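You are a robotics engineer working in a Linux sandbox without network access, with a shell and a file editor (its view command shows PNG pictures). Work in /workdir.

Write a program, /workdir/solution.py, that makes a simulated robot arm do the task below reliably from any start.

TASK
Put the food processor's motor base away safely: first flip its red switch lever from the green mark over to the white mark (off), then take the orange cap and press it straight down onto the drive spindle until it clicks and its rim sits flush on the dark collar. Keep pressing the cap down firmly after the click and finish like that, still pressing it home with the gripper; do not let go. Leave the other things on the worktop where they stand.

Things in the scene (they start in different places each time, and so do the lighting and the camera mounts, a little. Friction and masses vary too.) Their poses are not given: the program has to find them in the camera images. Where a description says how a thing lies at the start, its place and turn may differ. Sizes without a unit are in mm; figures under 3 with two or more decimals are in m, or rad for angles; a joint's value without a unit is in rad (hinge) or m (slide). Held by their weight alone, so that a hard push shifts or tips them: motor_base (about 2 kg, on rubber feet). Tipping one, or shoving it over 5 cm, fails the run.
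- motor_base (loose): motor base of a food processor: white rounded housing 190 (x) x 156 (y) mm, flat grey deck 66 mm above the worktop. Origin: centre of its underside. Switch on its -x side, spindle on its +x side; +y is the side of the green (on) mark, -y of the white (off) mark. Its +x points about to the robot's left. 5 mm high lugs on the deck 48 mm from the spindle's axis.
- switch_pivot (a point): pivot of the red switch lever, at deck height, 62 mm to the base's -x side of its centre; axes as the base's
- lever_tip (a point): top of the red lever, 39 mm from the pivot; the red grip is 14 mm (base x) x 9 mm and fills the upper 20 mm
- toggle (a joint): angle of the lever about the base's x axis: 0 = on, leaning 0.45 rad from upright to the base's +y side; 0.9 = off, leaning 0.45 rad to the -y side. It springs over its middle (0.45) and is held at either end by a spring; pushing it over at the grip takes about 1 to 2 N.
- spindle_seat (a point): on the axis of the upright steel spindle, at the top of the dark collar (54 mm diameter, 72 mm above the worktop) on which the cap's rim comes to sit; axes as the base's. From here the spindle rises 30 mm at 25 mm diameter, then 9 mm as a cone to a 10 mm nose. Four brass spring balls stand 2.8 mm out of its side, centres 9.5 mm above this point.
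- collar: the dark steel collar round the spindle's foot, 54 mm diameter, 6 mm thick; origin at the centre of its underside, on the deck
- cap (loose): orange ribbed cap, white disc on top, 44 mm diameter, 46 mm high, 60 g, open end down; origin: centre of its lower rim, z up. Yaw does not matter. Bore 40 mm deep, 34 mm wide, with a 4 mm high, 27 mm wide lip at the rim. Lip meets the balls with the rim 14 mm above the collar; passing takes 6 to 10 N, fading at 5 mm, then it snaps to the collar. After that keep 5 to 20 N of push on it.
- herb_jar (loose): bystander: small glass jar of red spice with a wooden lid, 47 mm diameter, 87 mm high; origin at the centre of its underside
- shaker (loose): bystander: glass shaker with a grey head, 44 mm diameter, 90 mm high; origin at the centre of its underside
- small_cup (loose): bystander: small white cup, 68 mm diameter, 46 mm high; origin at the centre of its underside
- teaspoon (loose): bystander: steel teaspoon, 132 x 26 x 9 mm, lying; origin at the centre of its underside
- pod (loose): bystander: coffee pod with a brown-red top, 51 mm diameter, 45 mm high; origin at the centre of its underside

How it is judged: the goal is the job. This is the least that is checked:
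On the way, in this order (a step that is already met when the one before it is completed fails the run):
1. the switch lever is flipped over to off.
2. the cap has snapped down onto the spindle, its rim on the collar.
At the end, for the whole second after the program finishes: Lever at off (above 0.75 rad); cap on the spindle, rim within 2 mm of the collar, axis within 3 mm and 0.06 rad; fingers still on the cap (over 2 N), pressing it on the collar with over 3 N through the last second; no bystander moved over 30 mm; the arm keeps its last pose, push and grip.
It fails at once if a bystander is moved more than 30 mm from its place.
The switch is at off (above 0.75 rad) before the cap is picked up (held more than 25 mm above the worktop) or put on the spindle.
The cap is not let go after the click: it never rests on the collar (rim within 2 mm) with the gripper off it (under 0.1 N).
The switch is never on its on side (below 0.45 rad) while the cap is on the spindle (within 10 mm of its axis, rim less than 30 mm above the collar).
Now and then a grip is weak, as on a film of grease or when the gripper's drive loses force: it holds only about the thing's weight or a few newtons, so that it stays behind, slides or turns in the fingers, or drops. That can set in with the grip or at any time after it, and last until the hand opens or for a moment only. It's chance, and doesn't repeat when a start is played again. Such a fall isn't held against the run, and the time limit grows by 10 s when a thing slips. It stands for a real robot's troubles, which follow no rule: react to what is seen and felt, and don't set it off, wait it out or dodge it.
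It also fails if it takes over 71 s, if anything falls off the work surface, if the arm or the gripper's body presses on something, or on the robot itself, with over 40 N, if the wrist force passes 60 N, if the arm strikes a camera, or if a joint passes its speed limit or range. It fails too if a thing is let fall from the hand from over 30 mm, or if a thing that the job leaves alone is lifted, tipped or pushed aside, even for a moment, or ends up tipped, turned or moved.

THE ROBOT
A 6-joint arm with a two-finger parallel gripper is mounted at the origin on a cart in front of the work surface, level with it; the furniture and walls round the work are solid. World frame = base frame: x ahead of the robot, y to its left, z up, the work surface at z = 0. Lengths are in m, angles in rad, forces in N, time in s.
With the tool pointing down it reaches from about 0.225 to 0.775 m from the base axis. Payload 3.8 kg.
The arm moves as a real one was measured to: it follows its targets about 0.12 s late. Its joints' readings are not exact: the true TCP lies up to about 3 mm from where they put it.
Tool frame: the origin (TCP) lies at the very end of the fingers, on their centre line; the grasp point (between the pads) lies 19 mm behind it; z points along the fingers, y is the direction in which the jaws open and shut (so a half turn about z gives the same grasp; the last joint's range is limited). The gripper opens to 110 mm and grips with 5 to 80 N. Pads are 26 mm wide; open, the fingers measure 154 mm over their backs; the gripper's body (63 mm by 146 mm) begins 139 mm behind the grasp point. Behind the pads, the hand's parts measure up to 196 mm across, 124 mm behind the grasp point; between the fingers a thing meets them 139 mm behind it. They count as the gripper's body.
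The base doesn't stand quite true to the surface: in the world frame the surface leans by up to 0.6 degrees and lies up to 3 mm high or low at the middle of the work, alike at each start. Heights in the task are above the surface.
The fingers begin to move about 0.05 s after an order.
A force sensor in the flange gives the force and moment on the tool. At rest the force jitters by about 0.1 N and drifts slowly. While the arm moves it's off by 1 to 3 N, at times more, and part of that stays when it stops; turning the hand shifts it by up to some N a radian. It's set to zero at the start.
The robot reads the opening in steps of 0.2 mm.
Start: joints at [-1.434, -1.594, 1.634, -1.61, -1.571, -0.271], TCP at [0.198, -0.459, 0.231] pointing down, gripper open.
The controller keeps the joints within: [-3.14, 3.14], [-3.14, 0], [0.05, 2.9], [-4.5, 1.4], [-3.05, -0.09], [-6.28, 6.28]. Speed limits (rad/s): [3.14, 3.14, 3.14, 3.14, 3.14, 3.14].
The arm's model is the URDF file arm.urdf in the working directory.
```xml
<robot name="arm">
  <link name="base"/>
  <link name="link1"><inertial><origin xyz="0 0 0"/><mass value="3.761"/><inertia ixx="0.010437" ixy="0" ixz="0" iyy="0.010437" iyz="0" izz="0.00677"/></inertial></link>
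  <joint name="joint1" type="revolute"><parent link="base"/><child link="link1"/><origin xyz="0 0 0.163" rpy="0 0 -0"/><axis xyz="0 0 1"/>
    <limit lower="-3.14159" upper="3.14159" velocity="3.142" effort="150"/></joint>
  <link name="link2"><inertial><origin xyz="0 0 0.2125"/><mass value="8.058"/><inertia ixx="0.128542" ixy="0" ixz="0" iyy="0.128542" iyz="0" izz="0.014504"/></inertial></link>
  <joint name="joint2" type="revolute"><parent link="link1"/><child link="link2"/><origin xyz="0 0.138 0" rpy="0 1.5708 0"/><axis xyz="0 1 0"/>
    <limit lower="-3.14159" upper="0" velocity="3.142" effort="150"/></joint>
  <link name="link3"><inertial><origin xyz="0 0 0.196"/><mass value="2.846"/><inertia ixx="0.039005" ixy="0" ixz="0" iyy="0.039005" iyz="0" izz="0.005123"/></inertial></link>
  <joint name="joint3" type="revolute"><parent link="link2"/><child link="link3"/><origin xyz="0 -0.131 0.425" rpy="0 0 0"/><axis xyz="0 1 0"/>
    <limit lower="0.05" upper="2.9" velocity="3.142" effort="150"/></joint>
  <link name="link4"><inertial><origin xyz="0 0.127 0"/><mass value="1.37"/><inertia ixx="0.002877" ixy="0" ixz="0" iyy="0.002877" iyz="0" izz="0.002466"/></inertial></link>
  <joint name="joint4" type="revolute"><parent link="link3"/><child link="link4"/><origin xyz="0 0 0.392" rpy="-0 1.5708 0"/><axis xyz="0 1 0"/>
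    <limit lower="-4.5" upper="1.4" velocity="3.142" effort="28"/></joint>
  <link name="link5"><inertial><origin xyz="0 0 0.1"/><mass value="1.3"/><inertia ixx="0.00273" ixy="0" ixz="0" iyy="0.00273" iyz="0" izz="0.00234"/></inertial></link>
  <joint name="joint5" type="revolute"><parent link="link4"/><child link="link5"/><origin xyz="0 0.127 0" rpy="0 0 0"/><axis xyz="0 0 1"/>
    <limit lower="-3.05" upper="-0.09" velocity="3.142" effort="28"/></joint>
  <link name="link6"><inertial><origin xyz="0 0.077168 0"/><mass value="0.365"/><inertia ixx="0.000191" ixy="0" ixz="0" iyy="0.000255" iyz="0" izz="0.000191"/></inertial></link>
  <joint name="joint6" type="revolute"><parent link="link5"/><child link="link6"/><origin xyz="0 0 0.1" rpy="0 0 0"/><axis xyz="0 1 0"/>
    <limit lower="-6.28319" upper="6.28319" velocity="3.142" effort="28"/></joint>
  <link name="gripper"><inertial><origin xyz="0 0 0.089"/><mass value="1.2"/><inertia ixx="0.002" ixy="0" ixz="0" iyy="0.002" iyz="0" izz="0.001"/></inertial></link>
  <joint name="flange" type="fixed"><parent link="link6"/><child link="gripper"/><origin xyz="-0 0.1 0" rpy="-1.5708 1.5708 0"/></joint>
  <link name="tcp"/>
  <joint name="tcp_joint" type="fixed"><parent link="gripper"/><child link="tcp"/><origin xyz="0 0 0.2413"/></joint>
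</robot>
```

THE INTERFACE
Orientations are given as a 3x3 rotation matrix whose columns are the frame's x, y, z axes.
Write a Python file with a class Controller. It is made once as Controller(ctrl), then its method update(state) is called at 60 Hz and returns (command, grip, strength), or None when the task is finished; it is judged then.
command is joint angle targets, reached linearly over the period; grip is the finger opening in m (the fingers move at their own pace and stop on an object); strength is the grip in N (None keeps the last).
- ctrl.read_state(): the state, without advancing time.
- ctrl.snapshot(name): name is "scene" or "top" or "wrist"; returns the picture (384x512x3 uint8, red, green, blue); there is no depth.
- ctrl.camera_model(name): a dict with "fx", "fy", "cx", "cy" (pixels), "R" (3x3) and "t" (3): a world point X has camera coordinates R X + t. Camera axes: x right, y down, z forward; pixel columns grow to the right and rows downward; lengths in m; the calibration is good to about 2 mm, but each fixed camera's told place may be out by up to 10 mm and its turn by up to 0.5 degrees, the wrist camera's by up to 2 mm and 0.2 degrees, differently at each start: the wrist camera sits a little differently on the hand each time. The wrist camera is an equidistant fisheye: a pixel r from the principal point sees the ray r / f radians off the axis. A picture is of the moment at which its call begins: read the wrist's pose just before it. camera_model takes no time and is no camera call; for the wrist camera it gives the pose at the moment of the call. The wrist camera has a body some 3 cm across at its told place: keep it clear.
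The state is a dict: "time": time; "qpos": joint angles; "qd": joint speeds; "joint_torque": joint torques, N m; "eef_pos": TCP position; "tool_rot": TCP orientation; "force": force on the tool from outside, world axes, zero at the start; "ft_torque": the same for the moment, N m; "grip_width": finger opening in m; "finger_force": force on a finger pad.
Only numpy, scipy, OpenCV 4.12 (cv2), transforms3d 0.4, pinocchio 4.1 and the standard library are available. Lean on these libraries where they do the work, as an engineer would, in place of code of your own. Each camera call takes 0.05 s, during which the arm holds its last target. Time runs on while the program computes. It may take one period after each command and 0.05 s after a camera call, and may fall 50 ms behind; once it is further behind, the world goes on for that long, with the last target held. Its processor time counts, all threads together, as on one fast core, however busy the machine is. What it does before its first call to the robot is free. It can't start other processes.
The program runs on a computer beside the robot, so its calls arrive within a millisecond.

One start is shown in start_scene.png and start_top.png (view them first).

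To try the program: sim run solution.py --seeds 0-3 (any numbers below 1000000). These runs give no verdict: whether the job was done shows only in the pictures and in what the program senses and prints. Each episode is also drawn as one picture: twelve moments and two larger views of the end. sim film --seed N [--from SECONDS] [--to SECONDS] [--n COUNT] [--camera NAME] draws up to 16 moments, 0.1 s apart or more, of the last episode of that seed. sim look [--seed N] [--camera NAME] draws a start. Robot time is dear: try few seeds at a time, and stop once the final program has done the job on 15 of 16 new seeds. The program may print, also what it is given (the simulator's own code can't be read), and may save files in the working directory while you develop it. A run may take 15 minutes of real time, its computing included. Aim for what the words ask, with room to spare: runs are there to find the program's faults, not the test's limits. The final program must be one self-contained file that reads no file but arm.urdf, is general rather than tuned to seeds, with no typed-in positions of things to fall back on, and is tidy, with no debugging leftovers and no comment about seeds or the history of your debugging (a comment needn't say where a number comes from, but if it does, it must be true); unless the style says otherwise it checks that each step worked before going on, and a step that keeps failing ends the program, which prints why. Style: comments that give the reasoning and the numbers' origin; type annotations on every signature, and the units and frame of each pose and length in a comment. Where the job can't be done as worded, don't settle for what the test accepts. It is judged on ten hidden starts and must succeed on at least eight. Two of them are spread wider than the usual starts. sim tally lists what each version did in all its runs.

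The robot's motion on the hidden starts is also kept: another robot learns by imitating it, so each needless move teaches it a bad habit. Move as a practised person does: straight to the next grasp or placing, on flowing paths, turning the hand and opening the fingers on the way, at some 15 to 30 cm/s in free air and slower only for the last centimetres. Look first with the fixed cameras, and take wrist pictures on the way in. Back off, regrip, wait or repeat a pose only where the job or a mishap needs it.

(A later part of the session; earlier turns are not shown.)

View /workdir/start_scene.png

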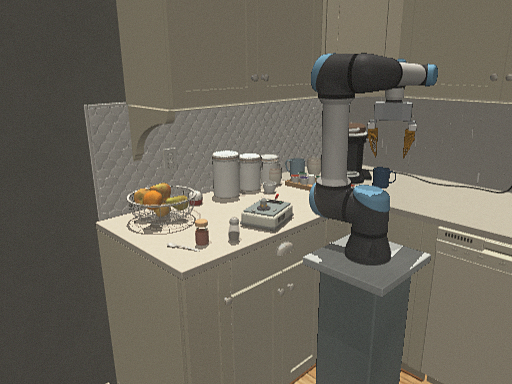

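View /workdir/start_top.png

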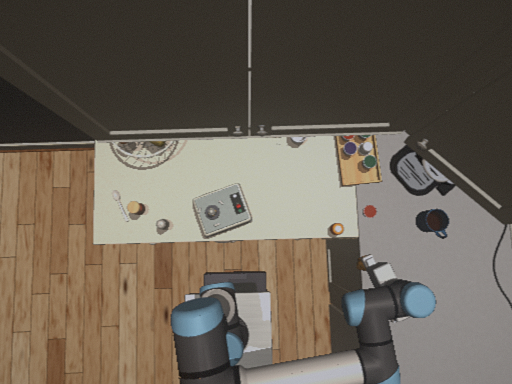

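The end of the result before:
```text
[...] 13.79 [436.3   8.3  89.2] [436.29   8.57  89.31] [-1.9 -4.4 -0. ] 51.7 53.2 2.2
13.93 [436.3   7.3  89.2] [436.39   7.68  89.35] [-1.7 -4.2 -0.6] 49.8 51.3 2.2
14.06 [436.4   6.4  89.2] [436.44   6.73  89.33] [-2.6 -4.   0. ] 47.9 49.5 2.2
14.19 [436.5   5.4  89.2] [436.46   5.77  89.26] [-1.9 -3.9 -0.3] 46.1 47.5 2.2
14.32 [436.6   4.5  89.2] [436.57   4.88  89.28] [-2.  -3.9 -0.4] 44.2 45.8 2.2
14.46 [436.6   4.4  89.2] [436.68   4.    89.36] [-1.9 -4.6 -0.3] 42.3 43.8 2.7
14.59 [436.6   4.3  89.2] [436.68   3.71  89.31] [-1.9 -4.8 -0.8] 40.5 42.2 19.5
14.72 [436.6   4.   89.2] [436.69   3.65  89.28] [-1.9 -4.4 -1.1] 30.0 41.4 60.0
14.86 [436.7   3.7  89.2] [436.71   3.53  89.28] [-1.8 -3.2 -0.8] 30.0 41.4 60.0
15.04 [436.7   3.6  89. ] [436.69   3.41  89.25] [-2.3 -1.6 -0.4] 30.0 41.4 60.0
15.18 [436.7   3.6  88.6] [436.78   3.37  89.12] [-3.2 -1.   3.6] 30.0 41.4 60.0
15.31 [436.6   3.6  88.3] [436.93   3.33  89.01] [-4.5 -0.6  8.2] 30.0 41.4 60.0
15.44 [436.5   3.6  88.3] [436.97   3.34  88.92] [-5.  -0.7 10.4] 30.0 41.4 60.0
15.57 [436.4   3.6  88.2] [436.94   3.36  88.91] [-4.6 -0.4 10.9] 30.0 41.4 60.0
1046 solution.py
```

```bash
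cd /workdir; sed -n 1,410p solution.py
```

```bash
cd /workdir; sed -n '410,$p' solution.py | head -340; awk 'length>100{print FILENAME": "FNR": "length}' solution.py
```

```bash
cd /workdir; sed -n '749,$p' solution.py
```

```text
"""Switch the food processor off, then press its cap onto the spindle and hold it there.

The top camera gives rough places (to about 2 cm). Wrist pictures taken on the way in refine
them to about a millimetre, and the force sensor guides the cap down the spindle.

Units are m, rad, s and N. Points and poses are in the world frame unless a comment says
otherwise. Other frames: "base" is the motor base's (origin at the centre of its underside),
"tool" is the TCP's, and "cap" has its origin at the centre of the white disc, z out of the disc.
"""
from __future__ import annotations

from collections import deque
from dataclasses import dataclass
from typing import Any, Generator

import cv2
import numpy as np
import pinocchio as pin
from scipy.optimize import least_squares

cv2.setNumThreads(1)  # all threads' time is charged, so more of them gain nothing

Array = np.ndarray
Edges = tuple[Array, Array]  # points on an outline (m) and the unit normals there
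Steps = Generator[None, None, Any]  # a piece of behaviour; it yields once per control period

DT = 1 / 60  # s, control period
LAG = 0.12  # s, by which the arm trails its targets
BRAKING_TIME = 0.2  # s
UP = np.array([0.0, 0.0, 1.0])

# Shapes, m. From the task's description, except the spindle's x and the disc's radius, which
# were measured in wrist pictures.
BASE_HALF = (0.095, 0.078)  # of the housing, in the base's x and y
DECK_Z = 0.066
PIVOT = np.array([-0.062, 0.0, DECK_Z])  # base frame
SEAT = np.array([0.035, 0.0, 0.072])  # base frame, top of the collar
SPINDLE_HEIGHT = 0.039  # above the seat
CAP_HEIGHT = 0.046
CAP_RADIUS = 0.022
DISC_RADIUS = 0.0123
RIM = -CAP_HEIGHT * UP  # cap frame, centre of the open end

# The part of the worktop that is searched: its centre and half sizes in x and y, m.
WORK_CENTRE = np.array([0.53, 0.0, 0.0])
WORK_HALF = (0.24, 0.62)
FRONT_EDGE_X = 0.355  # m, the worktop's edge, from the top camera

# The wall cabinet's door knobs reach out to x = 0.595 m at the height of the wrist (triangulated
# with the fixed cameras), and the wrist's housing has a radius of about 0.04 m.
WRIST_MAX_X = 0.55  # m
WRIST_TO_TCP = 0.341  # m, along the tool's axis (arm.urdf)
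MAX_LEAN = 0.3  # rad

TRAVEL_Z = 0.14  # m, fingertips 3 cm over the spindle's nose, the tallest thing on the way
GRASP_DEPTH = 0.031  # m of cap between the pads; the tips stay 15 mm above its rim
OPENING = 0.062  # m, 9 mm of play on each side of the cap
GRIP = 60.0  # N, holds a 20 N push even at a friction coefficient of 0.2
PUSH = 12.0  # N, the middle of the 5 to 20 N that the task asks for
MAX_TILT = 0.045  # rad of the cap in the hand; the task allows 0.06 on the spindle
ATTEMPTS = 5


class Failure(Exception):
    """A step cannot be completed, and the program ends; the message says why."""


class Mishap(Exception):
    """The cap is not held as it should be, and has to be taken anew."""


# ---------------------------------------------------------------------------------- geometry

def heading(angle: float | Array) -> Array:
    """Level unit vector(s) at the given angle(s) (rad) from the x axis."""
    return np.stack([np.cos(angle), np.sin(angle), np.zeros_like(angle)], axis=-1)


def upright(point: Array, yaw: float = 0.0) -> pin.SE3:
    """The pose at a point (m) with z up, turned by yaw (rad)."""
    return pin.SE3(pin.exp3(yaw * UP), np.array(point, float))


def yaw_of(pose: pin.SE3) -> float:
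    """Heading of a pose's x axis, 0 to 2 pi rad."""
    return float(np.arctan2(pose.rotation[1, 0], pose.rotation[0, 0]) % (2 * np.pi))


def tilt_of(pose: pin.SE3) -> float:
    """Angle of a pose's z axis from the vertical, rad."""
    return float(np.arccos(np.clip(pose.rotation[2, 2], -1, 1)))


def place(pose: pin.SE3, points: Array) -> Array:
    """World coordinates (m) of points given in the pose's frame."""
    return points @ pose.rotation.T + pose.translation


def circle(centre: Array, radius: float, count: int) -> Edges:
    """A level circle (m) with outward normals."""
    normals = heading(np.arange(count) * 2 * np.pi / count)
    return centre + radius * normals, normals


def rectangle(centre: Array, half_x: float, half_y: float, per_side: int) -> Edges:
    """A level rectangle (m) with outward normals, less its corners, which may be rounded."""
    normals = np.repeat(heading(np.arange(4) * np.pi / 2), per_side, axis=0)
    along = np.tile(np.linspace(-0.85, 0.85, per_side), 4)[:, None] * np.cross(UP, normals)
    return centre + (normals + along) * [half_x, half_y, 0.0], normals


def join(*parts: Edges) -> Edges:
    """Several outlines as one."""
    return np.vstack([p for p, _ in parts]), np.vstack([n for _, n in parts])


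def over_base(base: pin.SE3, points: Array) -> Array:
    """Whether points (m) lie within the outline of the base, seen from above."""
    return np.all(np.abs(place(base.inverse(), points)[..., :2]) < BASE_HALF, axis=-1)


def lean_needed(yaw: float | Array, x: float) -> float | Array:
    """Lean of the hand (rad, see hand_rotation) that keeps the wrist off the wall cabinet,
    with the TCP at x (m) and the hand at this yaw (rad)."""
    excess = max(x - WRIST_MAX_X, 0.0) / WRIST_TO_TCP
    return np.arcsin(np.minimum(excess / np.maximum(-np.cos(yaw), 1e-6), 1.0))


def hand_rotation(yaw: float, lean: float) -> Array:
    """Tool orientation with the fingers down, its x axis heading at yaw and the wrist leaning
    that way by lean (rad). The wrist camera is on the opposite side."""
    return pin.rpy.rpyToMatrix(np.pi, lean, yaw)


def finger_room(point: Array, yaws: Array, obstacles: Array) -> Array:
    """For each yaw (rad), the gap (m) between the open fingers at a point (m) and the nearest
    obstacle (rows of x, y and radius, m). From above the fingers fill about 30 mm by 110 mm."""
    offsets = (obstacles[:, :2] - point[:2]).T
    beyond_x = np.maximum(np.abs(heading(yaws)[:, :2] @ offsets) - 0.015, 0)
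    beyond_y = np.maximum(np.abs(heading(yaws + np.pi / 2)[:, :2] @ offsets) - 0.055, 0)
    return (np.hypot(beyond_x, beyond_y) - obstacles[:, 2]).min(axis=1)


def grasp_attitude(cap: Array, obstacles: Array, preferred: float, far_x: float) -> Array:
    """Yaw and lean (rad) for gripping a cap at this point (m): the yaw nearest the preferred
    one that gives the fingers room, and lets the TCP go out as far as far_x (m)."""
    if lean_needed(np.pi, far_x) > MAX_LEAN:
        raise Failure("the cap cannot be handled this far under the wall cabinet")
    yaws = np.pi + np.radians(np.arange(-90, 91, 5))
    yaws = yaws[lean_needed(yaws, far_x) <= MAX_LEAN]
    room = np.minimum(finger_room(cap, yaws, obstacles), 0.025)  # more is worth no turning
    yaw = yaws[np.argmax(room - 0.004 * np.abs(yaws - preferred))]
    return np.array([yaw, lean_needed(yaw, far_x)])


def clear_spot(obstacles: Array) -> tuple[Array, float]:
    """The point (m) near the worktop's front edge where a hand that leans far over is clearest
    of the obstacles (rows of x, y and radius, m), and the yaw (rad) to lean towards."""
    spots = np.array([[FRONT_EDGE_X + 0.06, y, 0.0] for y in np.arange(-0.38, 0.33, 0.02)])
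    # Out over the edge and to the right; to the left it would fold against the forearm.
    yaws = np.radians(np.interp(spots[:, 1], [-0.2, 0.3], [225, 262]))
    behind = np.linspace(0, WRIST_TO_TCP, 12)  # m
    half_width = np.interp(behind, [0.05, 0.12], [0.055, 0.09])  # m, fingers, then body
    under_hand = spots[:, None] + behind[:, None] * heading(yaws)[:, None]
    gaps = np.linalg.norm(under_hand[:, :, None, :2] - obstacles[:, :2], axis=-1) - obstacles[:, 2]
    best = (gaps.min(axis=2) - half_width).min(axis=1).argmax()
    return spots[best], float(yaws[best])


# ------------------------------------------------------------------------------------ vision

class View:
    """One picture, with the poses that the camera and the hand had when it was taken."""

    def __init__(self, ctrl: Any, name: str) -> None:
        state, model = ctrl.read_state(), ctrl.camera_model(name)
        self.rgb = ctrl.snapshot(name).astype(np.float32)
        self.hand = pin.SE3(np.array(state["tool_rot"]), np.array(state["eef_pos"]))
        self.fisheye = name == "wrist"
        self.rot = np.array(model["R"])  # world to camera
        self.origin = -self.rot.T @ model["t"]  # m
        self.focal = np.array([model["fx"], model["fy"]])  # pixels
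        self.centre = np.array([model["cx"], model["cy"]])  # pixels

    def project(self, points: Array) -> Array:
        """Pixel column and row of points (m)."""
        local = (points - self.origin) @ self.rot.T
        if self.fisheye:
            off_axis = np.hypot(local[..., :1], local[..., 1:2]) + 1e-9
            scale = np.arctan2(off_axis, local[..., 2:]) / off_axis
        else:
            scale = 1 / local[..., 2:]
        return self.centre + self.focal * scale * local[..., :2]

    def sample(self, points: Array) -> Array:
        """Colours seen at a two-dimensional array of points (m); black outside the picture."""
        return cv2.remap(self.rgb, self.project(points).astype(np.float32), None, cv2.INTER_LINEAR)

    def plan(self, centre: Array, half: tuple[float, float], step: float) -> tuple[Array, Array]:
        """A true-to-scale map of the level plane round centre, with half sizes and step in m:
        its colours, and the point (m) of each cell. Rows run along x, columns along y."""
        x, y = np.meshgrid(*(np.arange(-h, h, step) for h in half), indexing="ij")
        points = centre + np.stack([x, y, np.zeros_like(x)], axis=-1)
        return self.sample(points), points


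def orangeness(rgb: Array) -> Array:
    """About 0.5 on the cap and 0 on grey. Being a ratio, it hardly changes in a shadow."""
    return (rgb[..., 0] - rgb[..., 2]) / (rgb[..., 0] + rgb[..., 2] + 20)


def redness(rgb: Array) -> Array:
    """About 0.5 on the lever's grip, 0.27 on the cap and 0 on grey."""
    return (rgb[..., 0] - rgb[..., 1]) / (rgb[..., 0] + rgb[..., 1] + 20)


def base_edges() -> Edges:
    """The switch plate, white mark, collar and deck (m, base frame), with normals towards the
    brighter side. The sizes are those that they appear to have in wrist pictures."""
    plate = np.array([-0.0626, 0.0, DECK_Z + 0.001])
    mark, outward = circle(plate + [0.0, -0.0291, 0.001], 0.0062, 16)
    return join(rectangle(plate, 0.0182, 0.0383, 10), (mark, -outward),
                circle(SEAT - 0.002 * UP, 0.0273, 40), rectangle(DECK_Z * UP, 0.0833, 0.0663, 10))


BASE_EDGES = base_edges()


def fit_edges(view: View, edges: Edges, colour: Array, guess: pin.SE3, axis: Array,
              reaches: tuple[float, ...]) -> tuple[pin.SE3, float]:
    """Shift a pose, and turn it about a world axis, until its edges lie on those in the picture.

    The edges (m, in the pose's frame) are rises of the RGB mix `colour` along their normals.
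    There is one pass for each search distance in reaches (m). Returns the pose and the share of
    the edge points that were seen within 1 mm of it.
    """
    model, normals = edges

    def moved(change: Array) -> pin.SE3:
        return pin.SE3(pin.exp3(change[3] * axis) @ guess.rotation, guess.translation + change[:3])

    def misses(change: Array, points: Array, planes: Array) -> Array:
        # In mm. The weak pull on height and turn only settles what the edges leave open.
        apart = ((place(moved(change), points) - view.origin) * planes).sum(axis=1)
        return 1000 * np.r_[apart, change[2:] * [0.05, 0.001]]

    change = np.zeros(4)
    for reach in reaches:
        pose = moved(change)
        points, across = place(pose, model), normals @ pose.rotation.T
        offsets = np.linspace(-reach, reach, 25)
        rgb = view.sample(points[:, None] + offsets[:, None] * across[:, None])
        profile = cv2.GaussianBlur(rgb @ colour, (7, 1), 1.5)
        rise = (profile[:, 4:] - profile[:, :-4]) / (rgb.mean(axis=(1, 2))[:, None] + 10)
        peak = rise.argmax(axis=1)
        found = (rise.max(axis=1) > 0.04) & (peak > 0) & (peak < rise.shape[1] - 1)
        if found.sum() < 10:
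            return guess, 0.0
        # Each bit of edge seen spans a plane with the camera; its model point belongs in it.
        rays = points + offsets[peak + 2, None] * across - view.origin
        planes = np.cross(rays, np.cross(pose.rotation[:, 2], across))[found]
        planes /= np.linalg.norm(planes, axis=1, keepdims=True)
        # The Cauchy loss sets aside the edges of shadows and of things in front.
        fit = least_squares(misses, change, args=(model[found], planes), loss="cauchy",
                            f_scale=150 * reach, x_scale=[0.001, 0.001, 0.003, 0.01], max_nfev=8)
        change = fit.x
    return moved(change), float(np.sum(np.abs(fit.fun[:-2]) < 1.0) / len(model))


def match_base(view: View, pivots: Array, yaws: Array, step: float) -> tuple[pin.SE3, float]:
    """Of all the base's poses with these lever pivots (m) and yaws (rad), the one whose edges
    agree best with the picture, mapped at step (m); and its score, 1 at most."""
    low, high = pivots.min(axis=0), pivots.max(axis=0)
    rgb, grid = view.plan((low + high) / 2, tuple((high - low)[:2] / 2 + 0.18), step)
    # Only the direction of the brightness slope counts, so light and shadow score alike.
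    level = cv2.GaussianBlur(np.log(rgb.mean(axis=2) + 10), (0, 0), 0.8)
    slope = np.stack(np.gradient(level), axis=-1)
    slope /= np.linalg.norm(slope, axis=-1, keepdims=True) + 0.03
    cells = np.rint((pivots - grid[0, 0])[:, :2] / step).astype(int)
    points, normals = BASE_EDGES
    scores = []
    for yaw in yaws:
        turn = pin.exp3(yaw * UP)[:2]
        at = cells[:, None] + np.rint((points - PIVOT) @ turn.T / step).astype(int)
        scores.append(np.einsum("spk,pk->s", slope[at[..., 0], at[..., 1]], normals @ turn.T))
    i, j = np.unravel_index(np.argmax(scores), (len(yaws), len(pivots)))
    return upright(pivots[j], yaws[i]) * upright(-PIVOT), float(scores[i][j] / len(points))


def find_base(top: View) -> pin.SE3:
    """The base's rough pose, tried wherever something dark lies next to something red."""
    rgb, grid = top.plan(WORK_CENTRE + DECK_Z * UP, WORK_HALF, 0.003)
    grey = rgb.mean(axis=2)
    near_red = cv2.dilate((redness(rgb) > 0.25).astype(np.uint8), np.ones((13, 13))) > 0
    pivots = grid[near_red & (cv2.blur(grey, (7, 7)) < 0.8 * np.median(grey))]
    if len(pivots) == 0:
        raise Failure("the red lever is not in the top picture")
    # Its x axis points about to the robot's left.
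    pose, score = match_base(top, pivots, np.radians(np.arange(30, 151, 4)), 0.003)
    if score < 0.3:  # true matches score 0.6 to 0.8
        raise Failure("the motor base is not in the top picture")
    return pose


def refine_base(view: View, guess: pin.SE3, doubt: float) -> pin.SE3 | None:
    """The base's pose from a wrist picture, if it is seen within doubt (m) of the guess."""
    pivots = view.plan(place(guess, PIVOT), (doubt, doubt), 0.002)[1].reshape(-1, 3)
    pose, _ = match_base(view, pivots, yaw_of(guess) + np.radians([-4, -2, 0, 2, 4]), 0.002)
    pose, support = fit_edges(view, BASE_EDGES, np.full(3, 1 / 3), pose, UP, (0.004, 0.002))
    return pose if support > 0.4 else None


def lever_lean(view: View, base: pin.SE3) -> float | None:
    """The lever's angle from upright (rad; +0.45 is on, -0.45 off), or None if it is hidden."""
    angles = np.linspace(-0.6, 0.6, 25)
    along = np.stack([np.zeros_like(angles), np.sin(angles), np.cos(angles)], axis=-1)
    grip = PIVOT + along[:, None] * np.linspace(0.021, 0.038, 8)[:, None]  # m, base frame
    red = (redness(view.sample(place(base, grip))) > 0.33).mean(axis=1)
    return float(angles[red == red.max()].mean()) if red.max() > 0.6 else None


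def match_cap(view: View, centre: Array, half: tuple[float, float], step: float) -> Array | None:
    """Centre (m) of the best orange ring with a pale middle on a map (see View.plan), if any."""
    rgb, grid = view.plan(centre, half, step)
    orange = cv2.GaussianBlur(orangeness(rgb), (0, 0), 0.002 / step)
    ring = circle(np.zeros(3), (DISC_RADIUS + CAP_RADIUS) / 2, 12)[0][:, :2]
    around = [np.roll(orange, tuple(shift), (0, 1)) for shift in np.rint(ring / step).astype(int)]
    # The ring has to be orange all round, but for one sample. The cap scores 0.3 to 0.45.
    score = np.sort(around, axis=0)[1] - np.maximum(orange, 0.0)
    return grid.reshape(-1, 3)[score.argmax()] if score.max() > 0.17 else None


def refine_cap(view: View, guess: Array, doubt: float) -> pin.SE3 | None:
    """Pose of the standing cap from a wrist picture, if its top is within doubt (m) of the
    guess (m). The disc gives its place, and the near side of the rim its tilt to the camera."""
    top = match_cap(view, guess, (doubt + CAP_RADIUS,) * 2, 0.001)
    if top is None:
        return None
    to_camera = np.arctan2(*(view.origin - top)[1::-1])
    near_side = heading(to_camera + np.linspace(-0.7, 0.7, 12))
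    edges = join(circle(np.zeros(3), DISC_RADIUS, 40), (RIM + CAP_RADIUS * near_side, -near_side))
    pose, support = fit_edges(view, edges, np.array([1.0, 0.0, -1.0]), upright(top),
                              heading(to_camera + np.pi / 2), (0.008, 0.003, 0.002))
    return pose if support > 0.55 else None


def fit_silhouette(view: View, outline: Array, lying: bool, azimuth: float) -> tuple[pin.SE3, float]:
    """Fit the cap, lying with its axis near an azimuth (rad) or standing on end, to an outline
    (m) mapped on the level plane through its middle. Returns its pose and the misfit (m)."""
    middle = outline.mean(axis=0)
    hull = np.vstack([circle(z * UP, r, 24)[0] for z, r in
                      ((0.0, CAP_RADIUS - 0.003), (-0.004, CAP_RADIUS), (-CAP_HEIGHT, CAP_RADIUS))])
    directions = heading(np.radians(np.arange(0, 360, 15))).T

    def pose(change: Array) -> pin.SE3:
        turn = pin.rpy.rpyToMatrix(0.0, np.pi / 2 if lying else np.pi, azimuth + change[2])
        return pin.SE3(turn, middle + np.r_[change[:2], 0.0] - turn @ RIM / 2)

    def misses(change: Array) -> Array:
        # Convex shapes agree if they reach equally far in every direction.
        rays = place(pose(change), hull) - view.origin
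        mapped = view.origin + rays * (middle[2] - view.origin[2]) / rays[:, 2:]
        return 1000 * ((mapped @ directions).max(axis=0) - (outline @ directions).max(axis=0))

    fit = least_squares(misses, np.zeros(3), x_scale=[0.001, 0.001, 0.05], max_nfev=12)
    return pose(fit.x), float(np.sqrt(np.mean(fit.fun ** 2)) / 1000)


def find_fallen_cap(view: View, floors: Array) -> pin.SE3 | None:
    """Pose of the cap, by its outline, on its side or on one end on one of these floors
    (heights, m). Which end is which can only be told if the camera sees one of them."""
    fits = []
    for floor in floors:
        rgb, grid = view.plan(np.r_[view.origin[:2], floor + CAP_RADIUS], (0.25, 0.3), 0.001)
        # The cap's hue is about 11 of 180, the fingers' 18 and the lever's 1.
        mask = cv2.inRange(cv2.cvtColor(rgb.astype(np.uint8), cv2.COLOR_RGB2HSV),
                           (7, 135, 40), (15, 255, 255))
        mask[grid[..., 0] < FRONT_EDGE_X - 0.02] = 0  # the wooden floor is orange too
        mask = cv2.morphologyEx(mask, cv2.MORPH_OPEN, np.ones((3, 3)))
        for contour in cv2.findContours(mask, cv2.RETR_EXTERNAL, cv2.CHAIN_APPROX_NONE)[0]:
            if 1200 < cv2.contourArea(cv2.convexHull(contour)) < 4000:  # mm^2
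                outline = grid[contour[:, 0, 1], contour[:, 0, 0]]
                fits += [fit_silhouette(view, outline, True, a) for a in np.arange(8) * np.pi / 4]
                fits.append(fit_silhouette(view, outline, False, 0.0))
    cap, misfit = min(fits, key=lambda fit: fit[1], default=(None, np.inf))
    if misfit > 0.002:
        return None
    # Its two ends have much the same outline; only the top has a pale middle.
    reversed_cap = cap * pin.SE3(np.diag([1.0, -1.0, -1.0]), RIM)
    near, far = sorted((cap, reversed_cap),
                       key=lambda end: np.linalg.norm(end.translation - view.origin))
    middle = place(near, circle(np.zeros(3), DISC_RADIUS / 3, 12)[0])
    return near if np.percentile(orangeness(view.sample(middle[None])), 30) < 0.25 else far


def find_bystanders(top: View) -> Array:
    """Tops (m) of the round things about 45 mm across, such as the jar and the shaker."""
    step = 0.003
    rgb, grid = top.plan(WORK_CENTRE + 0.08 * UP, WORK_HALF, step)
    slope = np.stack(np.gradient(np.log(rgb + 10), axis=(0, 1)), axis=-1)
    strongest = np.linalg.norm(slope, axis=-1).argmax(axis=2)[..., None, None]
    slope = np.take_along_axis(slope, strongest, axis=2)[:, :, 0]
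    slope /= np.linalg.norm(slope, axis=-1, keepdims=True) + 0.03
    score = np.zeros(rgb.shape[:2])
    points, normals = circle(np.zeros(3), 0.022, 16)
    for point, normal in zip(points[:, :2], normals[:, :2]):
        radial = cv2.dilate((slope @ normal) ** 2, np.ones((2, 2))) / len(points)
        score += np.roll(radial, tuple(np.rint(-point / step - 0.5).astype(int)), (0, 1))
    # They score over 0.6; straight edges and most shadows stay under 0.55.
    return grid[(score > 0.56) & (score >= cv2.dilate(score, np.ones((13, 13))))]
```

```text
    return grid[(score > 0.56) & (score >= cv2.dilate(score, np.ones((13, 13))))]


# ------------------------------------------------------------------------------------ motion

@dataclass
class Stroke:
    """A straight move that gathers and sheds its speed along half a cosine."""

    shift: Array  # of the hand's x, y, z (m), yaw and lean (rad)
    start: float  # s, on the arm's clock
    ramp: float  # s
    end: float  # s, on the arm's clock

    def progress(self, time: float) -> float:
        """The share of the move, 0 to 1, that is done at a time (s)."""
        def run_up(t: float) -> float:
            x = min(max(t, 0.0), self.ramp)
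            return (x - self.ramp / np.pi * np.sin(np.pi * x / self.ramp)) / 2 + max(t - self.ramp, 0)

        if time >= self.end:
            return 1.0
        brake = self.end - self.ramp
        return (run_up(time - self.start) - run_up(time - brake)) / (brake - self.start)


class Arm:
    """The hand's commanded path, as a sum of strokes. Strokes that overlap in time round off
    corners, and let a correction from the camera flow into a move that is under way.

    A pose here is the TCP's x, y, z (m) and its attitude: yaw and lean (rad, see hand_rotation).
    Yaws are kept between 0 and 2 pi, so the last joint cannot wind up.
    """

    def __init__(self, joints: Array) -> None:
        self.model = pin.buildModelFromUrdf("arm.urdf")
        self.data = self.model.createData()
        self.tcp = self.model.getFrameId("tcp")
        self.joints = np.array(joints)  # rad
        pin.framesForwardKinematics(self.model, self.data, self.joints)
        start = self.data.oMf[self.tcp]
        self.origin = np.r_[start.translation, yaw_of(start), 0.0]  # the pose the strokes add to
        self.strokes: list[Stroke] = []
        self.clock = 0.0  # s

    def pose_at(self, time: float) -> Array:
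        """The commanded pose at a time (s) on the arm's clock."""
        return self.origin + sum(stroke.progress(time) * stroke.shift for stroke in self.strokes)

    @property
    def goal(self) -> Array:
        """Where the TCP will come to rest, m."""
        return self.pose_at(np.inf)[:3]

    @property
    def goal_rot(self) -> Array:
        """The orientation in which it will come to rest."""
        return hand_rotation(*self.pose_at(np.inf)[3:])

    @property
    def arrival(self) -> float:
        """When the commanded path comes to rest, s on the arm's clock."""
        return max([self.clock] + [stroke.end for stroke in self.strokes])

    def move(self, pos: Array, attitude: Array | None = None, speed: float = 0.28) -> Stroke:
        """Head for a position (m) and an attitude (rad), at up to speed (m/s) and 1 rad/s."""
        goal = self.pose_at(np.inf)
        shift = np.r_[pos, goal[3:] if attitude is None else attitude] - goal
        distance, angle = np.linalg.norm(shift[:3]), np.linalg.norm(shift[3:])
        # Ramps that average 0.6 m/s^2 and 3 rad/s^2.
        ramp = max(min(np.sqrt(distance / 0.6), speed / 0.6), np.sqrt(angle / 3))
        ramp = float(np.clip(ramp, 0.15, 0.45))
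        duration = max(distance / speed, angle / 1.0, ramp) + ramp
        self.strokes.append(Stroke(shift, self.clock, ramp, self.clock + duration))
        return self.strokes[-1]

    def move_over(self, point: Array, attitude: Array | None = None) -> Stroke:
        """Head for a point's x and y (m) and an attitude (rad), keeping the goal's height."""
        return self.move(np.r_[point[:2], self.goal[2]], attitude)

    def move_to_height(self, z: float, speed: float = 0.25) -> Stroke:
        """Head for a height (m) at up to speed (m/s), keeping the goal's x and y."""
        return self.move(np.r_[self.goal[:2], z], speed=speed)

    def glide(self, velocity: Array) -> None:
        """Add a velocity (m/s) for this period."""
        self.origin[:3] += velocity * DT

    def stopping_pose(self) -> Array:
        """The pose in which braking now would end."""
        now = self.pose_at(self.clock)
        return now + (now - self.pose_at(self.clock - DT)) / DT * BRAKING_TIME / 2

    def brake(self) -> None:
        """Give up the planned path, and stop on the second half of a stroke at this speed."""
        stop = self.stopping_pose()
        shift = 2 * (stop - self.pose_at(self.clock))
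        self.origin = stop - shift
        self.strokes = [Stroke(shift, self.clock - BRAKING_TIME, BRAKING_TIME,
                               self.clock + BRAKING_TIME)]

    def step(self) -> Array:
        """Advance by one period and return the joint targets (rad), by Newton's method."""
        self.clock += DT
        pose = self.pose_at(self.clock)
        if self.arrival <= self.clock:
            self.origin, self.strokes = pose, []
        target = pin.SE3(hand_rotation(*pose[3:]), pose[:3])
        for _ in range(2):
            pin.framesForwardKinematics(self.model, self.data, self.joints)
            error = pin.log6(self.data.oMf[self.tcp].actInv(target)).vector
            jacobian = pin.computeFrameJacobian(self.model, self.data, self.joints, self.tcp)
            self.joints = self.joints + np.linalg.solve(jacobian, error)
        return self.joints


# ----------------------------------------------------------------------------------- the job

class Controller:
    """Runs the job, written as one generator, a period at a time."""

    def __init__(self, ctrl: Any) -> None:
        self.ctrl = ctrl
        self.state = ctrl.read_state()
        self.arm = Arm(self.state["qpos"])
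        self.opening, self.strength = 0.11, 20.0  # m, N
        self.forces: deque[Array] = deque(maxlen=10)  # N, the latest readings
        self.tare = np.zeros(3)  # N, the reading with the hand touching nothing
        self.base = pin.SE3.Identity()  # the motor base's pose, once it has been seen
        self.bystanders = np.zeros((0, 3))  # m
        self.held = pin.SE3.Identity()  # the cap's pose in the tool frame, once it is gripped
        self.carrying = False
        self.steps = self.job()

    def update(self, state: dict[str, Any]) -> tuple[Array, float, float] | None:
        """Joint targets (rad), finger opening (m) and grip (N), or None at the end."""
        self.state = state
        self.forces.append(np.array(state["force"]))
        try:
            next(self.steps)
        except StopIteration:
            print("Done: the switch is off and the cap is pressed home.")
            return None
        except Failure as failure:
            print(f"Stopped: {failure}.")
            return None
        return self.arm.step(), self.opening, self.strength

    def job(self) -> Steps:
        """The whole task."""
        top = View(self.ctrl, "top")
        self.base = rough_base = find_base(top)
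        cap = match_cap(top, WORK_CENTRE + CAP_HEIGHT * UP, WORK_HALF, 0.003)  # m, its top
        if cap is None:
            raise Failure("the cap is not in the top picture")
        round_things = find_bystanders(top)
        yield from self.switch_off()

        # The top camera is out by much the same everywhere, and the base has shown by how much.
        top_error = rough_base.translation - self.base.translation  # m
        # Nearer than 55 mm there is only the cap itself and its shadow.
        apart = np.linalg.norm((round_things - cap)[:, :2], axis=1) > 0.055
        self.bystanders = round_things[apart & ~over_base(rough_base, round_things)] - top_error
        cap = free_spot = cap - top_error

        for _ in range(ATTEMPTS):
            try:
                cap = yield from self.take_cap(cap)
                if not self.on_spindle(cap):
                    yield from self.carry()
                yield from self.press_home()
                return
            except Mishap as mishap:
                print(f"At {self.state['time']:.1f} s {mishap}.")
                yield from self.let_go(free_spot)
                cap = yield from self.find_cap_again(free_spot)
        raise Failure(f"the cap was lost {ATTEMPTS} times")

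    # Waiting, looking and feeling.

    def next_period(self) -> Steps:
        """Let one period pass, minding a carried cap."""
        yield
        if self.carrying and not self.cap_between_fingers():
            raise Mishap("the cap slipped out of the fingers")
        # Over clear worktop a failing grip is best answered by putting the cap down at once.
        # Elsewhere the spindle is the next good place, and it is regripped there.
        if self.carrying and self.grip_is_weak() and self.clear_below(self.arm.stopping_pose()):
            raise Mishap("the grip went weak")

    def until(self, time: float) -> Steps:
        """Follow the path up to a time (s) on the arm's clock."""
        while self.arm.clock < time:
            yield from self.next_period()

    def settle(self) -> Steps:
        """Follow the path until the arm itself has arrived."""
        yield from self.until(self.arm.arrival + LAG)

    def look(self) -> Steps:
        """Take a wrist picture and return its View. The target is held for three periods
        meanwhile; making them up half before and half after keeps the arm's speed even."""
        self.arm.clock += 1.5 * DT
        yield
        view = View(self.ctrl, "wrist")
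        self.arm.clock += 1.5 * DT
        return view

    def force(self) -> Array:
        """The contact force on the tool (N), smoothed over three periods."""
        return np.mean(list(self.forces)[-3:], axis=0) - self.tare

    def cap_between_fingers(self) -> bool:
        """Whether the fingers stand on the cap; the full grip sinks the pads to 41 mm."""
        return 0.036 < self.state["grip_width"] < 0.05

    def grip_is_weak(self) -> bool:
        """Whether the pads have lost most of their force."""
        return self.state["finger_force"] < GRIP / 2

    def clear_below(self, pose: Array) -> bool:
        """Whether the hand could go down to the worktop from this pose (see Arm) and open."""
        room = finger_room(pose[:3], pose[3:4], self.obstacles(on_deck=False))[0]
        return bool(room > 0.0 and not over_base(self.base, pose[:3]))

    def see_base(self, view: View, doubt: float) -> bool:
        """Update the base's pose, if the picture shows it within doubt (m)."""
        base = refine_base(view, self.base, doubt)
        if base is not None:
            self.base = base
        return base is not None

    def see_held_cap(self, view: View) -> bool:
        """Update the cap's pose in the hand, if the picture shows it there."""
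        cap = refine_cap(view, (view.hand * self.held).translation, 0.012)
        if cap is not None:
            self.held = view.hand.actInv(cap)
        return cap is not None

    def on_spindle(self, cap: Array) -> bool:
        """Whether a cap with its top at this point (m) has the spindle inside it."""
        offset = cap + RIM - place(self.base, SEAT)
        return bool(np.hypot(*offset[:2]) < 0.012 and offset[2] < 0.025)

    def seated_tcp(self) -> Array:
        """The TCP position (m) that puts the held cap's rim on the collar. Cap and base are
        seen by one camera at one orientation, so most of its mounting error cancels."""
        return place(self.base, SEAT) - self.arm.goal_rot @ place(self.held, RIM)

    # The switch.

    def switch_off(self) -> Steps:
        """Push the lever over with the side of the closed fingers, and see that it is off."""
        arm = self.arm
        self.opening = 0.0
        # TCP positions, m, base frame. The tips go 24 mm above the deck, level with the red
        # grip, and their leading side is 13 mm ahead of the TCP. It starts 9 mm short of the
        # lever and ends 7 mm past where the lever springs over, 3 mm short of its far stop.
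        before, after = PIVOT + [0.0, 0.043, 0.024], PIVOT + [0.0, 0.010, 0.024]

        def facing_lever() -> Array:
            yaw = yaw_of(self.base) + np.pi / 2  # the camera is then on the white mark's side
            return np.array([yaw, min(lean_needed(yaw, place(self.base, after)[0]), MAX_LEAN)])

        for attempt in range(ATTEMPTS):
            travel = arm.move(np.r_[place(self.base, before)[:2], TRAVEL_Z], facing_lever())
            yield from self.until(travel.end - 0.5)
            if not self.see_base((yield from self.look()), 0.03):
                yield from self.settle()
                if not self.see_base((yield from self.look()), 0.045):
                    raise Failure("the wrist camera does not find the motor base")
            aim = arm.move_over(place(self.base, before), facing_lever())
            yield from self.until(max(travel.end, aim.end) - 0.2)
            down = arm.move_to_height(place(self.base, before)[2])
            yield from self.until(down.start + 0.25)
            self.see_base((yield from self.look()), 0.006)
            arm.move(place(self.base, before))
            yield from self.until(down.end - 0.12)
            push = arm.move(place(self.base, after - [0.0, 0.002 * attempt, 0.0]), speed=0.08)
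            yield from self.until(push.end)
            up = arm.move_to_height(TRAVEL_Z)
            # Its 1 to 2 N are lost in the moving sensor's noise, so the camera has to tell.
            yield from self.until(up.start + 0.2)
            lean = lever_lean((yield from self.look()), self.base)
            if lean is None or lean > -0.2:
                yield from self.settle()
                lean = lever_lean((yield from self.look()), self.base)
            if lean is not None and lean <= -0.2:  # past the middle, its spring takes it to off
                yield from self.until(up.end - 0.3)
                return
            print("The lever is not at off; pushing it again.")
        raise Failure("the lever would not stay at off")

    # Fetching the cap.

    def obstacles(self, on_deck: bool) -> Array:
        """What the fingers could meet on the worktop or on the base's deck: rows of x, y and
        radius (m)."""
        if on_deck:
            parts, radius = np.array([PIVOT - [0.0, 0.012, 0.0], SEAT]), 0.0125  # lever, spindle
        else:
            parts, radius = rectangle(np.zeros(3), *BASE_HALF, 15)[0], 0.0
        return np.vstack([np.c_[place(self.base, parts)[:, :2], np.full(len(parts), radius)],
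                          np.c_[self.bystanders[:, :2], np.full(len(self.bystanders), 0.024)]])

    def grasp_tcp(self, cap: Array) -> Array:
        """The TCP position (m) that centres the pads on a cap with its top at this point (m)."""
        pad_to_tip = 0.019
        return cap - (GRASP_DEPTH - pad_to_tip) * UP + pad_to_tip * self.arm.goal_rot[:, 2]

    def rise(self) -> Steps:
        """Go up to the travelling height, and return when it is safe to start sideways."""
        if self.arm.goal[2] < TRAVEL_Z - 0.005:
            yield from self.until(self.arm.move_to_height(TRAVEL_Z).end - 0.15)

    def close_on_cap(self, strength: float = GRIP) -> Steps:
        """Close the fingers as the hand arrives, and wait for the grip (N) to build up."""
        yield from self.until(self.arm.arrival + 0.05)
        if self.opening > 2 * CAP_RADIUS:
            self.tare = np.mean(list(self.forces)[-4:], axis=0)
        # Aiming well inside the cap makes the fingers close at once if it is lost.
        self.opening, self.strength = 0.03, strength
        deadline = self.arm.clock + 0.5
        while self.state["finger_force"] < 0.8 * strength and self.arm.clock < deadline:
            yield

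    def release(self) -> Steps:
        """Open the fingers clear of the cap."""
        self.carrying, self.opening = False, OPENING
        yield from self.until(self.arm.clock + 0.3)

    def take_cap(self, cap: Array) -> Steps:
        """Grip the standing cap, with its top near this point (m), from above, and check the
        grip by feel and by sight. Returns the point where its top was found."""
        arm = self.arm
        self.opening = OPENING
        between_fingers = np.hypot(*(self.grasp_tcp(cap) - arm.goal)[:2]) < 0.012
        if not between_fingers:
            cap = yield from self.approach_cap(cap)
        if self.on_spindle(cap):
solution.py: 347: 101
solution.py: 428: 102
solution.py: 783: 105
```

```text
        if self.on_spindle(cap):
            yield from self.straighten_cap(cap)
        else:
            arm.move(self.grasp_tcp(cap), speed=0.2)
        yield from self.close_on_cap()
        self.held = pin.SE3(arm.goal_rot, arm.goal).actInv(upright(cap))
        view = yield from self.look()
        if not (self.cap_between_fingers() and self.see_held_cap(view)):
            raise Mishap("the fingers missed the cap")
        return cap

    def straighten_cap(self, cap: Array) -> Steps:
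        """Loose on the spindle, the cap (m, its top) flops by about 0.1 rad. Closing round the
        spindle's axis rights it across the jaws; along them it is drawn upright in a light grip."""
        arm = self.arm
        cap = np.r_[place(self.base, SEAT)[:2], cap[2]]
        arm.move(self.grasp_tcp(cap), speed=0.2)
        yield from self.close_on_cap(5.0)
        for _ in range(3):
            seen = refine_cap((yield from self.look()), cap, 0.012)
            if seen is None or tilt_of(seen) < MAX_TILT / 2:
                return
            pad_height = CAP_HEIGHT - GRASP_DEPTH / 2  # m, above the lip that it pivots on
            arm.move_over(arm.goal - pad_height * seen.rotation[:, 2])
            yield from self.settle()

    def approach_cap(self, cap: Array) -> Steps:
        """Come down on the cap, with its top near this point (m), looking at it on the way.
        Returns the point where its top was found, while the hand is still descending."""
        arm = self.arm
        yield from self.rise()
        # The hand keeps this orientation all the way onto the spindle.
        far_x = max(cap[0], place(self.base, SEAT)[0])
        obstacles = self.obstacles(on_deck=cap[2] > DECK_Z)
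        travel = arm.move_over(cap, grasp_attitude(cap, obstacles, yaw_of(self.base) + np.pi / 2, far_x))
        for moment in (travel.end - 0.5, travel.end - 0.2, travel.end + LAG):
            yield from self.until(moment)  # a finger may hide the cap for part of the way
            seen = refine_cap((yield from self.look()), cap, 0.03)
            if seen is not None:
                break
        else:
            raise Mishap("the cap is not where it was expected")
        cap = seen.translation
        arm.move_over(self.grasp_tcp(cap))
        yield from self.until(arm.arrival - 0.3)
        down = arm.move_to_height(self.grasp_tcp(cap)[2], 0.2)
        yield from self.until((down.start + down.end) / 2 - 0.1)
        seen = refine_cap((yield from self.look()), cap, 0.008)
        return cap if seen is None else seen.translation

    def check_carried_cap(self, view: View) -> None:
        """Make sure that the cap hangs straight, and deep enough in the hand to be pressed."""
        if (not self.see_held_cap(view) or tilt_of(view.hand * self.held) > MAX_TILT
                or -self.held.translation[2] < GRASP_DEPTH / 2):
            raise Mishap("the cap has shifted in the fingers")

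    def carry(self) -> Steps:
        """Lift the cap and bring it over the spindle, its rim 15 mm above the nose."""
        arm = self.arm
        hover = (SPINDLE_HEIGHT + 0.015) * UP  # m, of the rim above the seat
        self.carrying = True
        up = arm.move_to_height((self.seated_tcp() + hover)[2])
        # By the time it has moved 1 cm sideways, the rim is above the jar and the shaker.
        yield from self.until(up.end - 0.42)
        self.check_carried_cap((yield from self.look()))
        travel = arm.move(self.seated_tcp() + hover)
        for moment in (travel.end - 0.6, travel.end - 0.12):
            yield from self.until(moment)
            view = yield from self.look()
            self.check_carried_cap(view)
            self.see_base(view, 0.008)
            arm.move(self.seated_tcp() + hover)

    # Pressing it home.

    def press_home(self) -> Steps:
        """Press the cap on until both the force and the camera say that it is seated."""
        self.carrying = True
        # It is checked once more just above the balls, while it may still be let go.
        firm = yield from self.push_down(stop=0.020)
        for _ in range(ATTEMPTS):
            view = yield from self.look()
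            self.see_held_cap(view)
            cap = view.hand * self.held
            gap = (place(cap, RIM) - place(self.base, SEAT))[2]  # m; about 13 mm on the balls
            straight = tilt_of(cap) < MAX_TILT
            if firm and straight and gap < 0.005:
                return
            pushed_up = -self.held.translation[2] > GRASP_DEPTH + 0.008
            if pushed_up or not straight or self.grip_is_weak():
                if gap > 0.008:  # it has not clicked
                    raise Mishap("the grip gave way on the spindle")
                print(f"At {self.state['time']:.1f} s the grip gave way after the click.")
                yield from self.regrip_in_touch(self.grasp_tcp(cap.translation)[2])
            firm = yield from self.push_down(stop=-0.005)
        raise Failure("the cap would not go home on the spindle")

    def push_down(self, stop: float) -> Steps:
        """Lower the cap, yielding sideways to the spindle. Returns True once it bears PUSH at
        the collar's height. Returns False if the grip gives way, or if the rim, supposing that
        it keeps its place in the hand, gets down to stop (m above the collar)."""
        arm = self.arm
        seated_z, collar_z = self.seated_tcp()[2], place(self.base, SEAT)[2]
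        above_balls = arm.goal[2] - seated_z > 0.012
        speed, peak = 0.0, 0.0  # m/s, N
        steady = weak = 0  # periods in a row
        while steady < 10:
            z = arm.pose_at(arm.clock)[2]
            height = z - seated_z  # m, of the rim above the collar; good to about 2 mm
            if height > 0.036:  # still clear of the cone
                self.tare = np.mean(self.forces, axis=0)
            force = self.force() if height <= 0.036 else np.zeros(3)
            if height < 0.018:
                peak = max(peak, force[2])
                weak = weak + 1 if self.grip_is_weak() else 0
            missed_balls = above_balls and height < 0.004 and peak < 5.0  # they take 6 N or more
            if missed_balls or weak > 10 or height < stop or z < collar_z + 0.004:
                return False

            if height > 0.004:
                # Slow where the cone and the balls are met, and slower as they resist. The
                # cone should take next to no force, the balls up to 10 N.
                limit = np.interp(height, [0.014, 0.018, 0.026, 0.028, 0.034, 0.044],
                                  [0.018, 0.03, 0.03, 0.018, 0.018, 0.07])  # m/s
                wanted = limit * (1 - force[2] / (10.0 if height > 0.022 else 24.0))
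                speed = min(max(wanted, 0.001), limit, speed + 0.5 * DT)
                if force[2] > 30.0:
                    raise Mishap("the cap jams on the spindle")
            else:
                # Arm and pads were measured to give way by 1 mm for 15 to 20 N. With the arm's
                # lag, 0.3 mm/s per N is about the highest gain that settles without swinging.
                speed = 0.0003 * (PUSH - force[2])
                steady = steady + 1 if abs(force[2] - PUSH) < 2.0 else 0
            sideways = force[:2] - np.clip(force[:2], -1.0, 1.0)  # N beyond the sensor's noise
            arm.glide(np.r_[0.0005 * sideways, -speed])
            yield from self.next_period()
        return True

    def regrip_in_touch(self, z: float) -> Steps:
        """Renew the grip on the clicked cap, with the TCP at height z (m), without letting go:
        the hand shifts as it opens, so that one finger stays leaning on the cap's side."""
        arm = self.arm
        side = arm.goal_rot[:, 1]
        self.carrying = False
        shut, wide = 0.040, 0.054  # m

        def follow(opening: float, duration: float, lean: float) -> Steps:
            # Go to an opening (m) in a duration (s), leaning on the cap with lean (N).
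            periods = round(duration / DT)
            for width in np.linspace(self.opening, opening, periods + 1)[1:]:
                parted = max(width, 2 * CAP_RADIUS) - max(self.opening, 2 * CAP_RADIUS)
                self.opening = width
                arm.glide(side * (parted / 2 / DT + 0.0006 * (lean + self.force() @ side)))
                yield

        self.opening = shut
        yield from follow(shut, 0.5, 4.0)
        yield from follow(wide, 1.0, 4.0)
        up = arm.move_to_height(z, 0.02)
        self.held = pin.SE3(np.eye(3), -arm.goal_rot.T @ up.shift[:3]) * self.held
        yield from follow(wide, up.end - up.start, 4.0)
        yield from follow(shut, 1.0, 4.0)
        self.opening = 0.03
        yield from follow(0.03, 0.3, 0.0)
        self.see_held_cap((yield from self.look()))

    # After a mishap.

    def let_go(self, free_spot: Array) -> Steps:
        """Stop and open the hand. A cap that would fall is first stood on the worktop: straight
        below if that is clear, else on the free spot (m, its top when standing there)."""
        arm = self.arm
        self.carrying = False
        arm.brake()
        aloft = not self.on_spindle(arm.goal + arm.goal_rot @ self.held.translation)
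        stand = self.grasp_tcp(free_spot)
        if aloft and self.cap_between_fingers() and not self.clear_below(arm.stopping_pose()):
            arm.move_to_height(TRAVEL_Z + 0.025)  # it may hang that much lower than it should
            yield from self.until(arm.arrival - 0.2)
            arm.move_over(stand)
            while arm.clock < arm.arrival and self.cap_between_fingers():
                yield
            arm.brake()
        if aloft and self.cap_between_fingers():
            # It may have slid by most of the grasp's depth, so the rest is done by feel.
            arm.move_to_height(min(arm.goal[2], stand[2] + GRASP_DEPTH))
            yield from self.touch_down(stand[2])
        yield from self.release()
        yield from self.settle()

    def touch_down(self, lowest: float) -> Steps:
        """From the end of the path, sink until the cap touches, or the TCP to a height (m)."""
        yield from self.settle()
        self.tare = np.mean(list(self.forces)[-4:], axis=0)
        while self.force()[2] < 2.5 and self.arm.goal[2] > lowest and self.cap_between_fingers():
            self.arm.glide(-0.012 * UP)
            yield

    def find_cap_again(self, free_spot: Array) -> Steps:
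        """Find the cap and, if it has toppled, stand it up again. Returns its top (m)."""
        for _ in range(ATTEMPTS):
            cap = yield from self.look_round(free_spot)
            if tilt_of(cap) < np.pi / 4:
                return cap.translation
            print("The cap has toppled; standing it up.")
            yield from self.stand_cap_up(cap)
        raise Failure("the cap could not be stood up")

    def spot_cap(self, view: View) -> pin.SE3 | None:
        """The cap's pose, however it has landed on the worktop or the base, if it is in view."""
        floors = self.base.translation[2] + np.array([0.0, DECK_Z, SEAT[2] + 0.013])  # m
        for z in floors + CAP_HEIGHT:
            rough = match_cap(view, np.r_[view.origin[:2], z], (0.25, 0.3), 0.002)
            cap = None if rough is None else refine_cap(view, rough, 0.005)
            if cap is not None and abs(cap.translation[2] - z) < 0.02:
                return cap
        return find_fallen_cap(view, floors[:2])

    def look_round(self, free_spot: Array) -> Steps:
        """Look for the cap from where the hand is, then from a little nearer the robot, where
        the fingers hide less, over this place, the free spot (m) and the base's two sides."""
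        arm = self.arm
        beside = [place(self.base, np.array([x, 0.0, 0.0])) for x in (0.13, -0.13)]
        for vantage in (None, arm.goal, free_spot, *beside):
            if vantage is not None:
                yield from self.rise()
                x = np.clip(vantage[0] - 0.06, FRONT_EDGE_X - 0.03, WRIST_MAX_X)
                arm.move_over(np.array([x, vantage[1]]), np.array([np.pi, 0.0]))
                yield from self.settle()
            view = yield from self.look()
            cap = self.spot_cap(view)
            if cap is not None:
                if (lever_lean(view, self.base) or 0.0) > 0.2:  # the falling cap hit the lever
                    yield from self.rise()
                    yield from self.switch_off()
                return cap
        raise Failure("the cap is nowhere to be seen")

    def toppled_grasp(self, cap: pin.SE3) -> tuple[float, bool]:
        """The yaw (rad) for gripping a toppled cap from above, and whether that grasp can tip
        it up. It cannot if the cap lies so close to something that only its ends are free."""
        middle = place(cap, RIM / 2)
        obstacles = self.obstacles(on_deck=middle[2] > DECK_Z)
        if tilt_of(cap) > 0.75 * np.pi:
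            return grasp_attitude(middle, obstacles, np.pi, WRIST_MAX_X)[0], True
        # Across its axis, with the camera over the top end: leaning then raises that end.
        across = np.arctan2(-cap.rotation[1, 2], -cap.rotation[0, 2]) % (2 * np.pi)
        yaws = np.array([across, across % np.pi + np.pi / 2])
        room = finger_room(middle, yaws, obstacles)
        free = bool(room[0] > 0.0 or room[0] > room[1])
        return float(yaws[0 if free else 1]), free

    def stand_cap_up(self, cap: pin.SE3) -> Steps:
        """Take a toppled cap to a clear spot and tip it through nearly a quarter turn, from
        where it falls onto its next face: from its side upright, from its top onto its side."""
        arm = self.arm
        self.opening = OPENING
        yield from self.rise()
        # From above it the camera sees one end, and so whether the hand is the right way round.
        yaw, can_tip = self.toppled_grasp(cap)
        for _ in range(3):
            middle = place(cap, RIM / 2)
            if middle[0] > WRIST_MAX_X + 0.02:
                raise Failure("the cap has rolled too far under the wall cabinet")
            arm.move_over(middle, np.array([yaw, 0.0]))
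            yield from self.settle()
            cap = self.spot_cap((yield from self.look()))
            if cap is None or tilt_of(cap) < np.pi / 4:
                return
            last_yaw, (yaw, can_tip) = yaw, self.toppled_grasp(cap)
            if abs(yaw - last_yaw) < 0.3 and np.linalg.norm(place(cap, RIM / 2) - middle) < 0.015:
                break
        depth = 0.013  # m, of the fingertips below its middle, and so 9 mm above its floor
        middle = place(cap, RIM / 2)
        arm.move_over(middle, np.array([yaw, 0.0]))
        yield from self.until(arm.arrival - 0.2)
        arm.move_to_height(middle[2] - depth, 0.15)
        yield from self.close_on_cap()
        if not self.cap_between_fingers():
            yield from self.release()
            return

        spot, yaw = clear_spot(self.obstacles(on_deck=False))
        # 1.2 rad leaves it 0.37 rad from its new face, and it balances on its edge at 0.75 rad.
        lean = 1.2 if can_tip else 0.0
        half_height = CAP_RADIUS * np.cos(lean) + CAP_HEIGHT / 2 * np.sin(lean)  # m
        stand = (spot + (self.base.translation[2] + half_height) * UP
                 + depth * hand_rotation(yaw, lean)[:, 2])  # m, TCP
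        yield from self.rise()
        yield from self.until(arm.move_over(stand, np.array([yaw, 0.0])).end - 0.4)
        tip = arm.move_over(stand, np.array([yaw, lean]))
        yield from self.until(tip.end - 0.7)
        arm.move_to_height(stand[2] + 0.008, 0.15)
        yield from self.touch_down(stand[2] - 0.006)
        yield from self.release()
        yield from self.rise()
        arm.move_over(spot - [0.03, 0.0, 0.0], np.array([np.pi, 0.0]))
        yield from self.settle()
```

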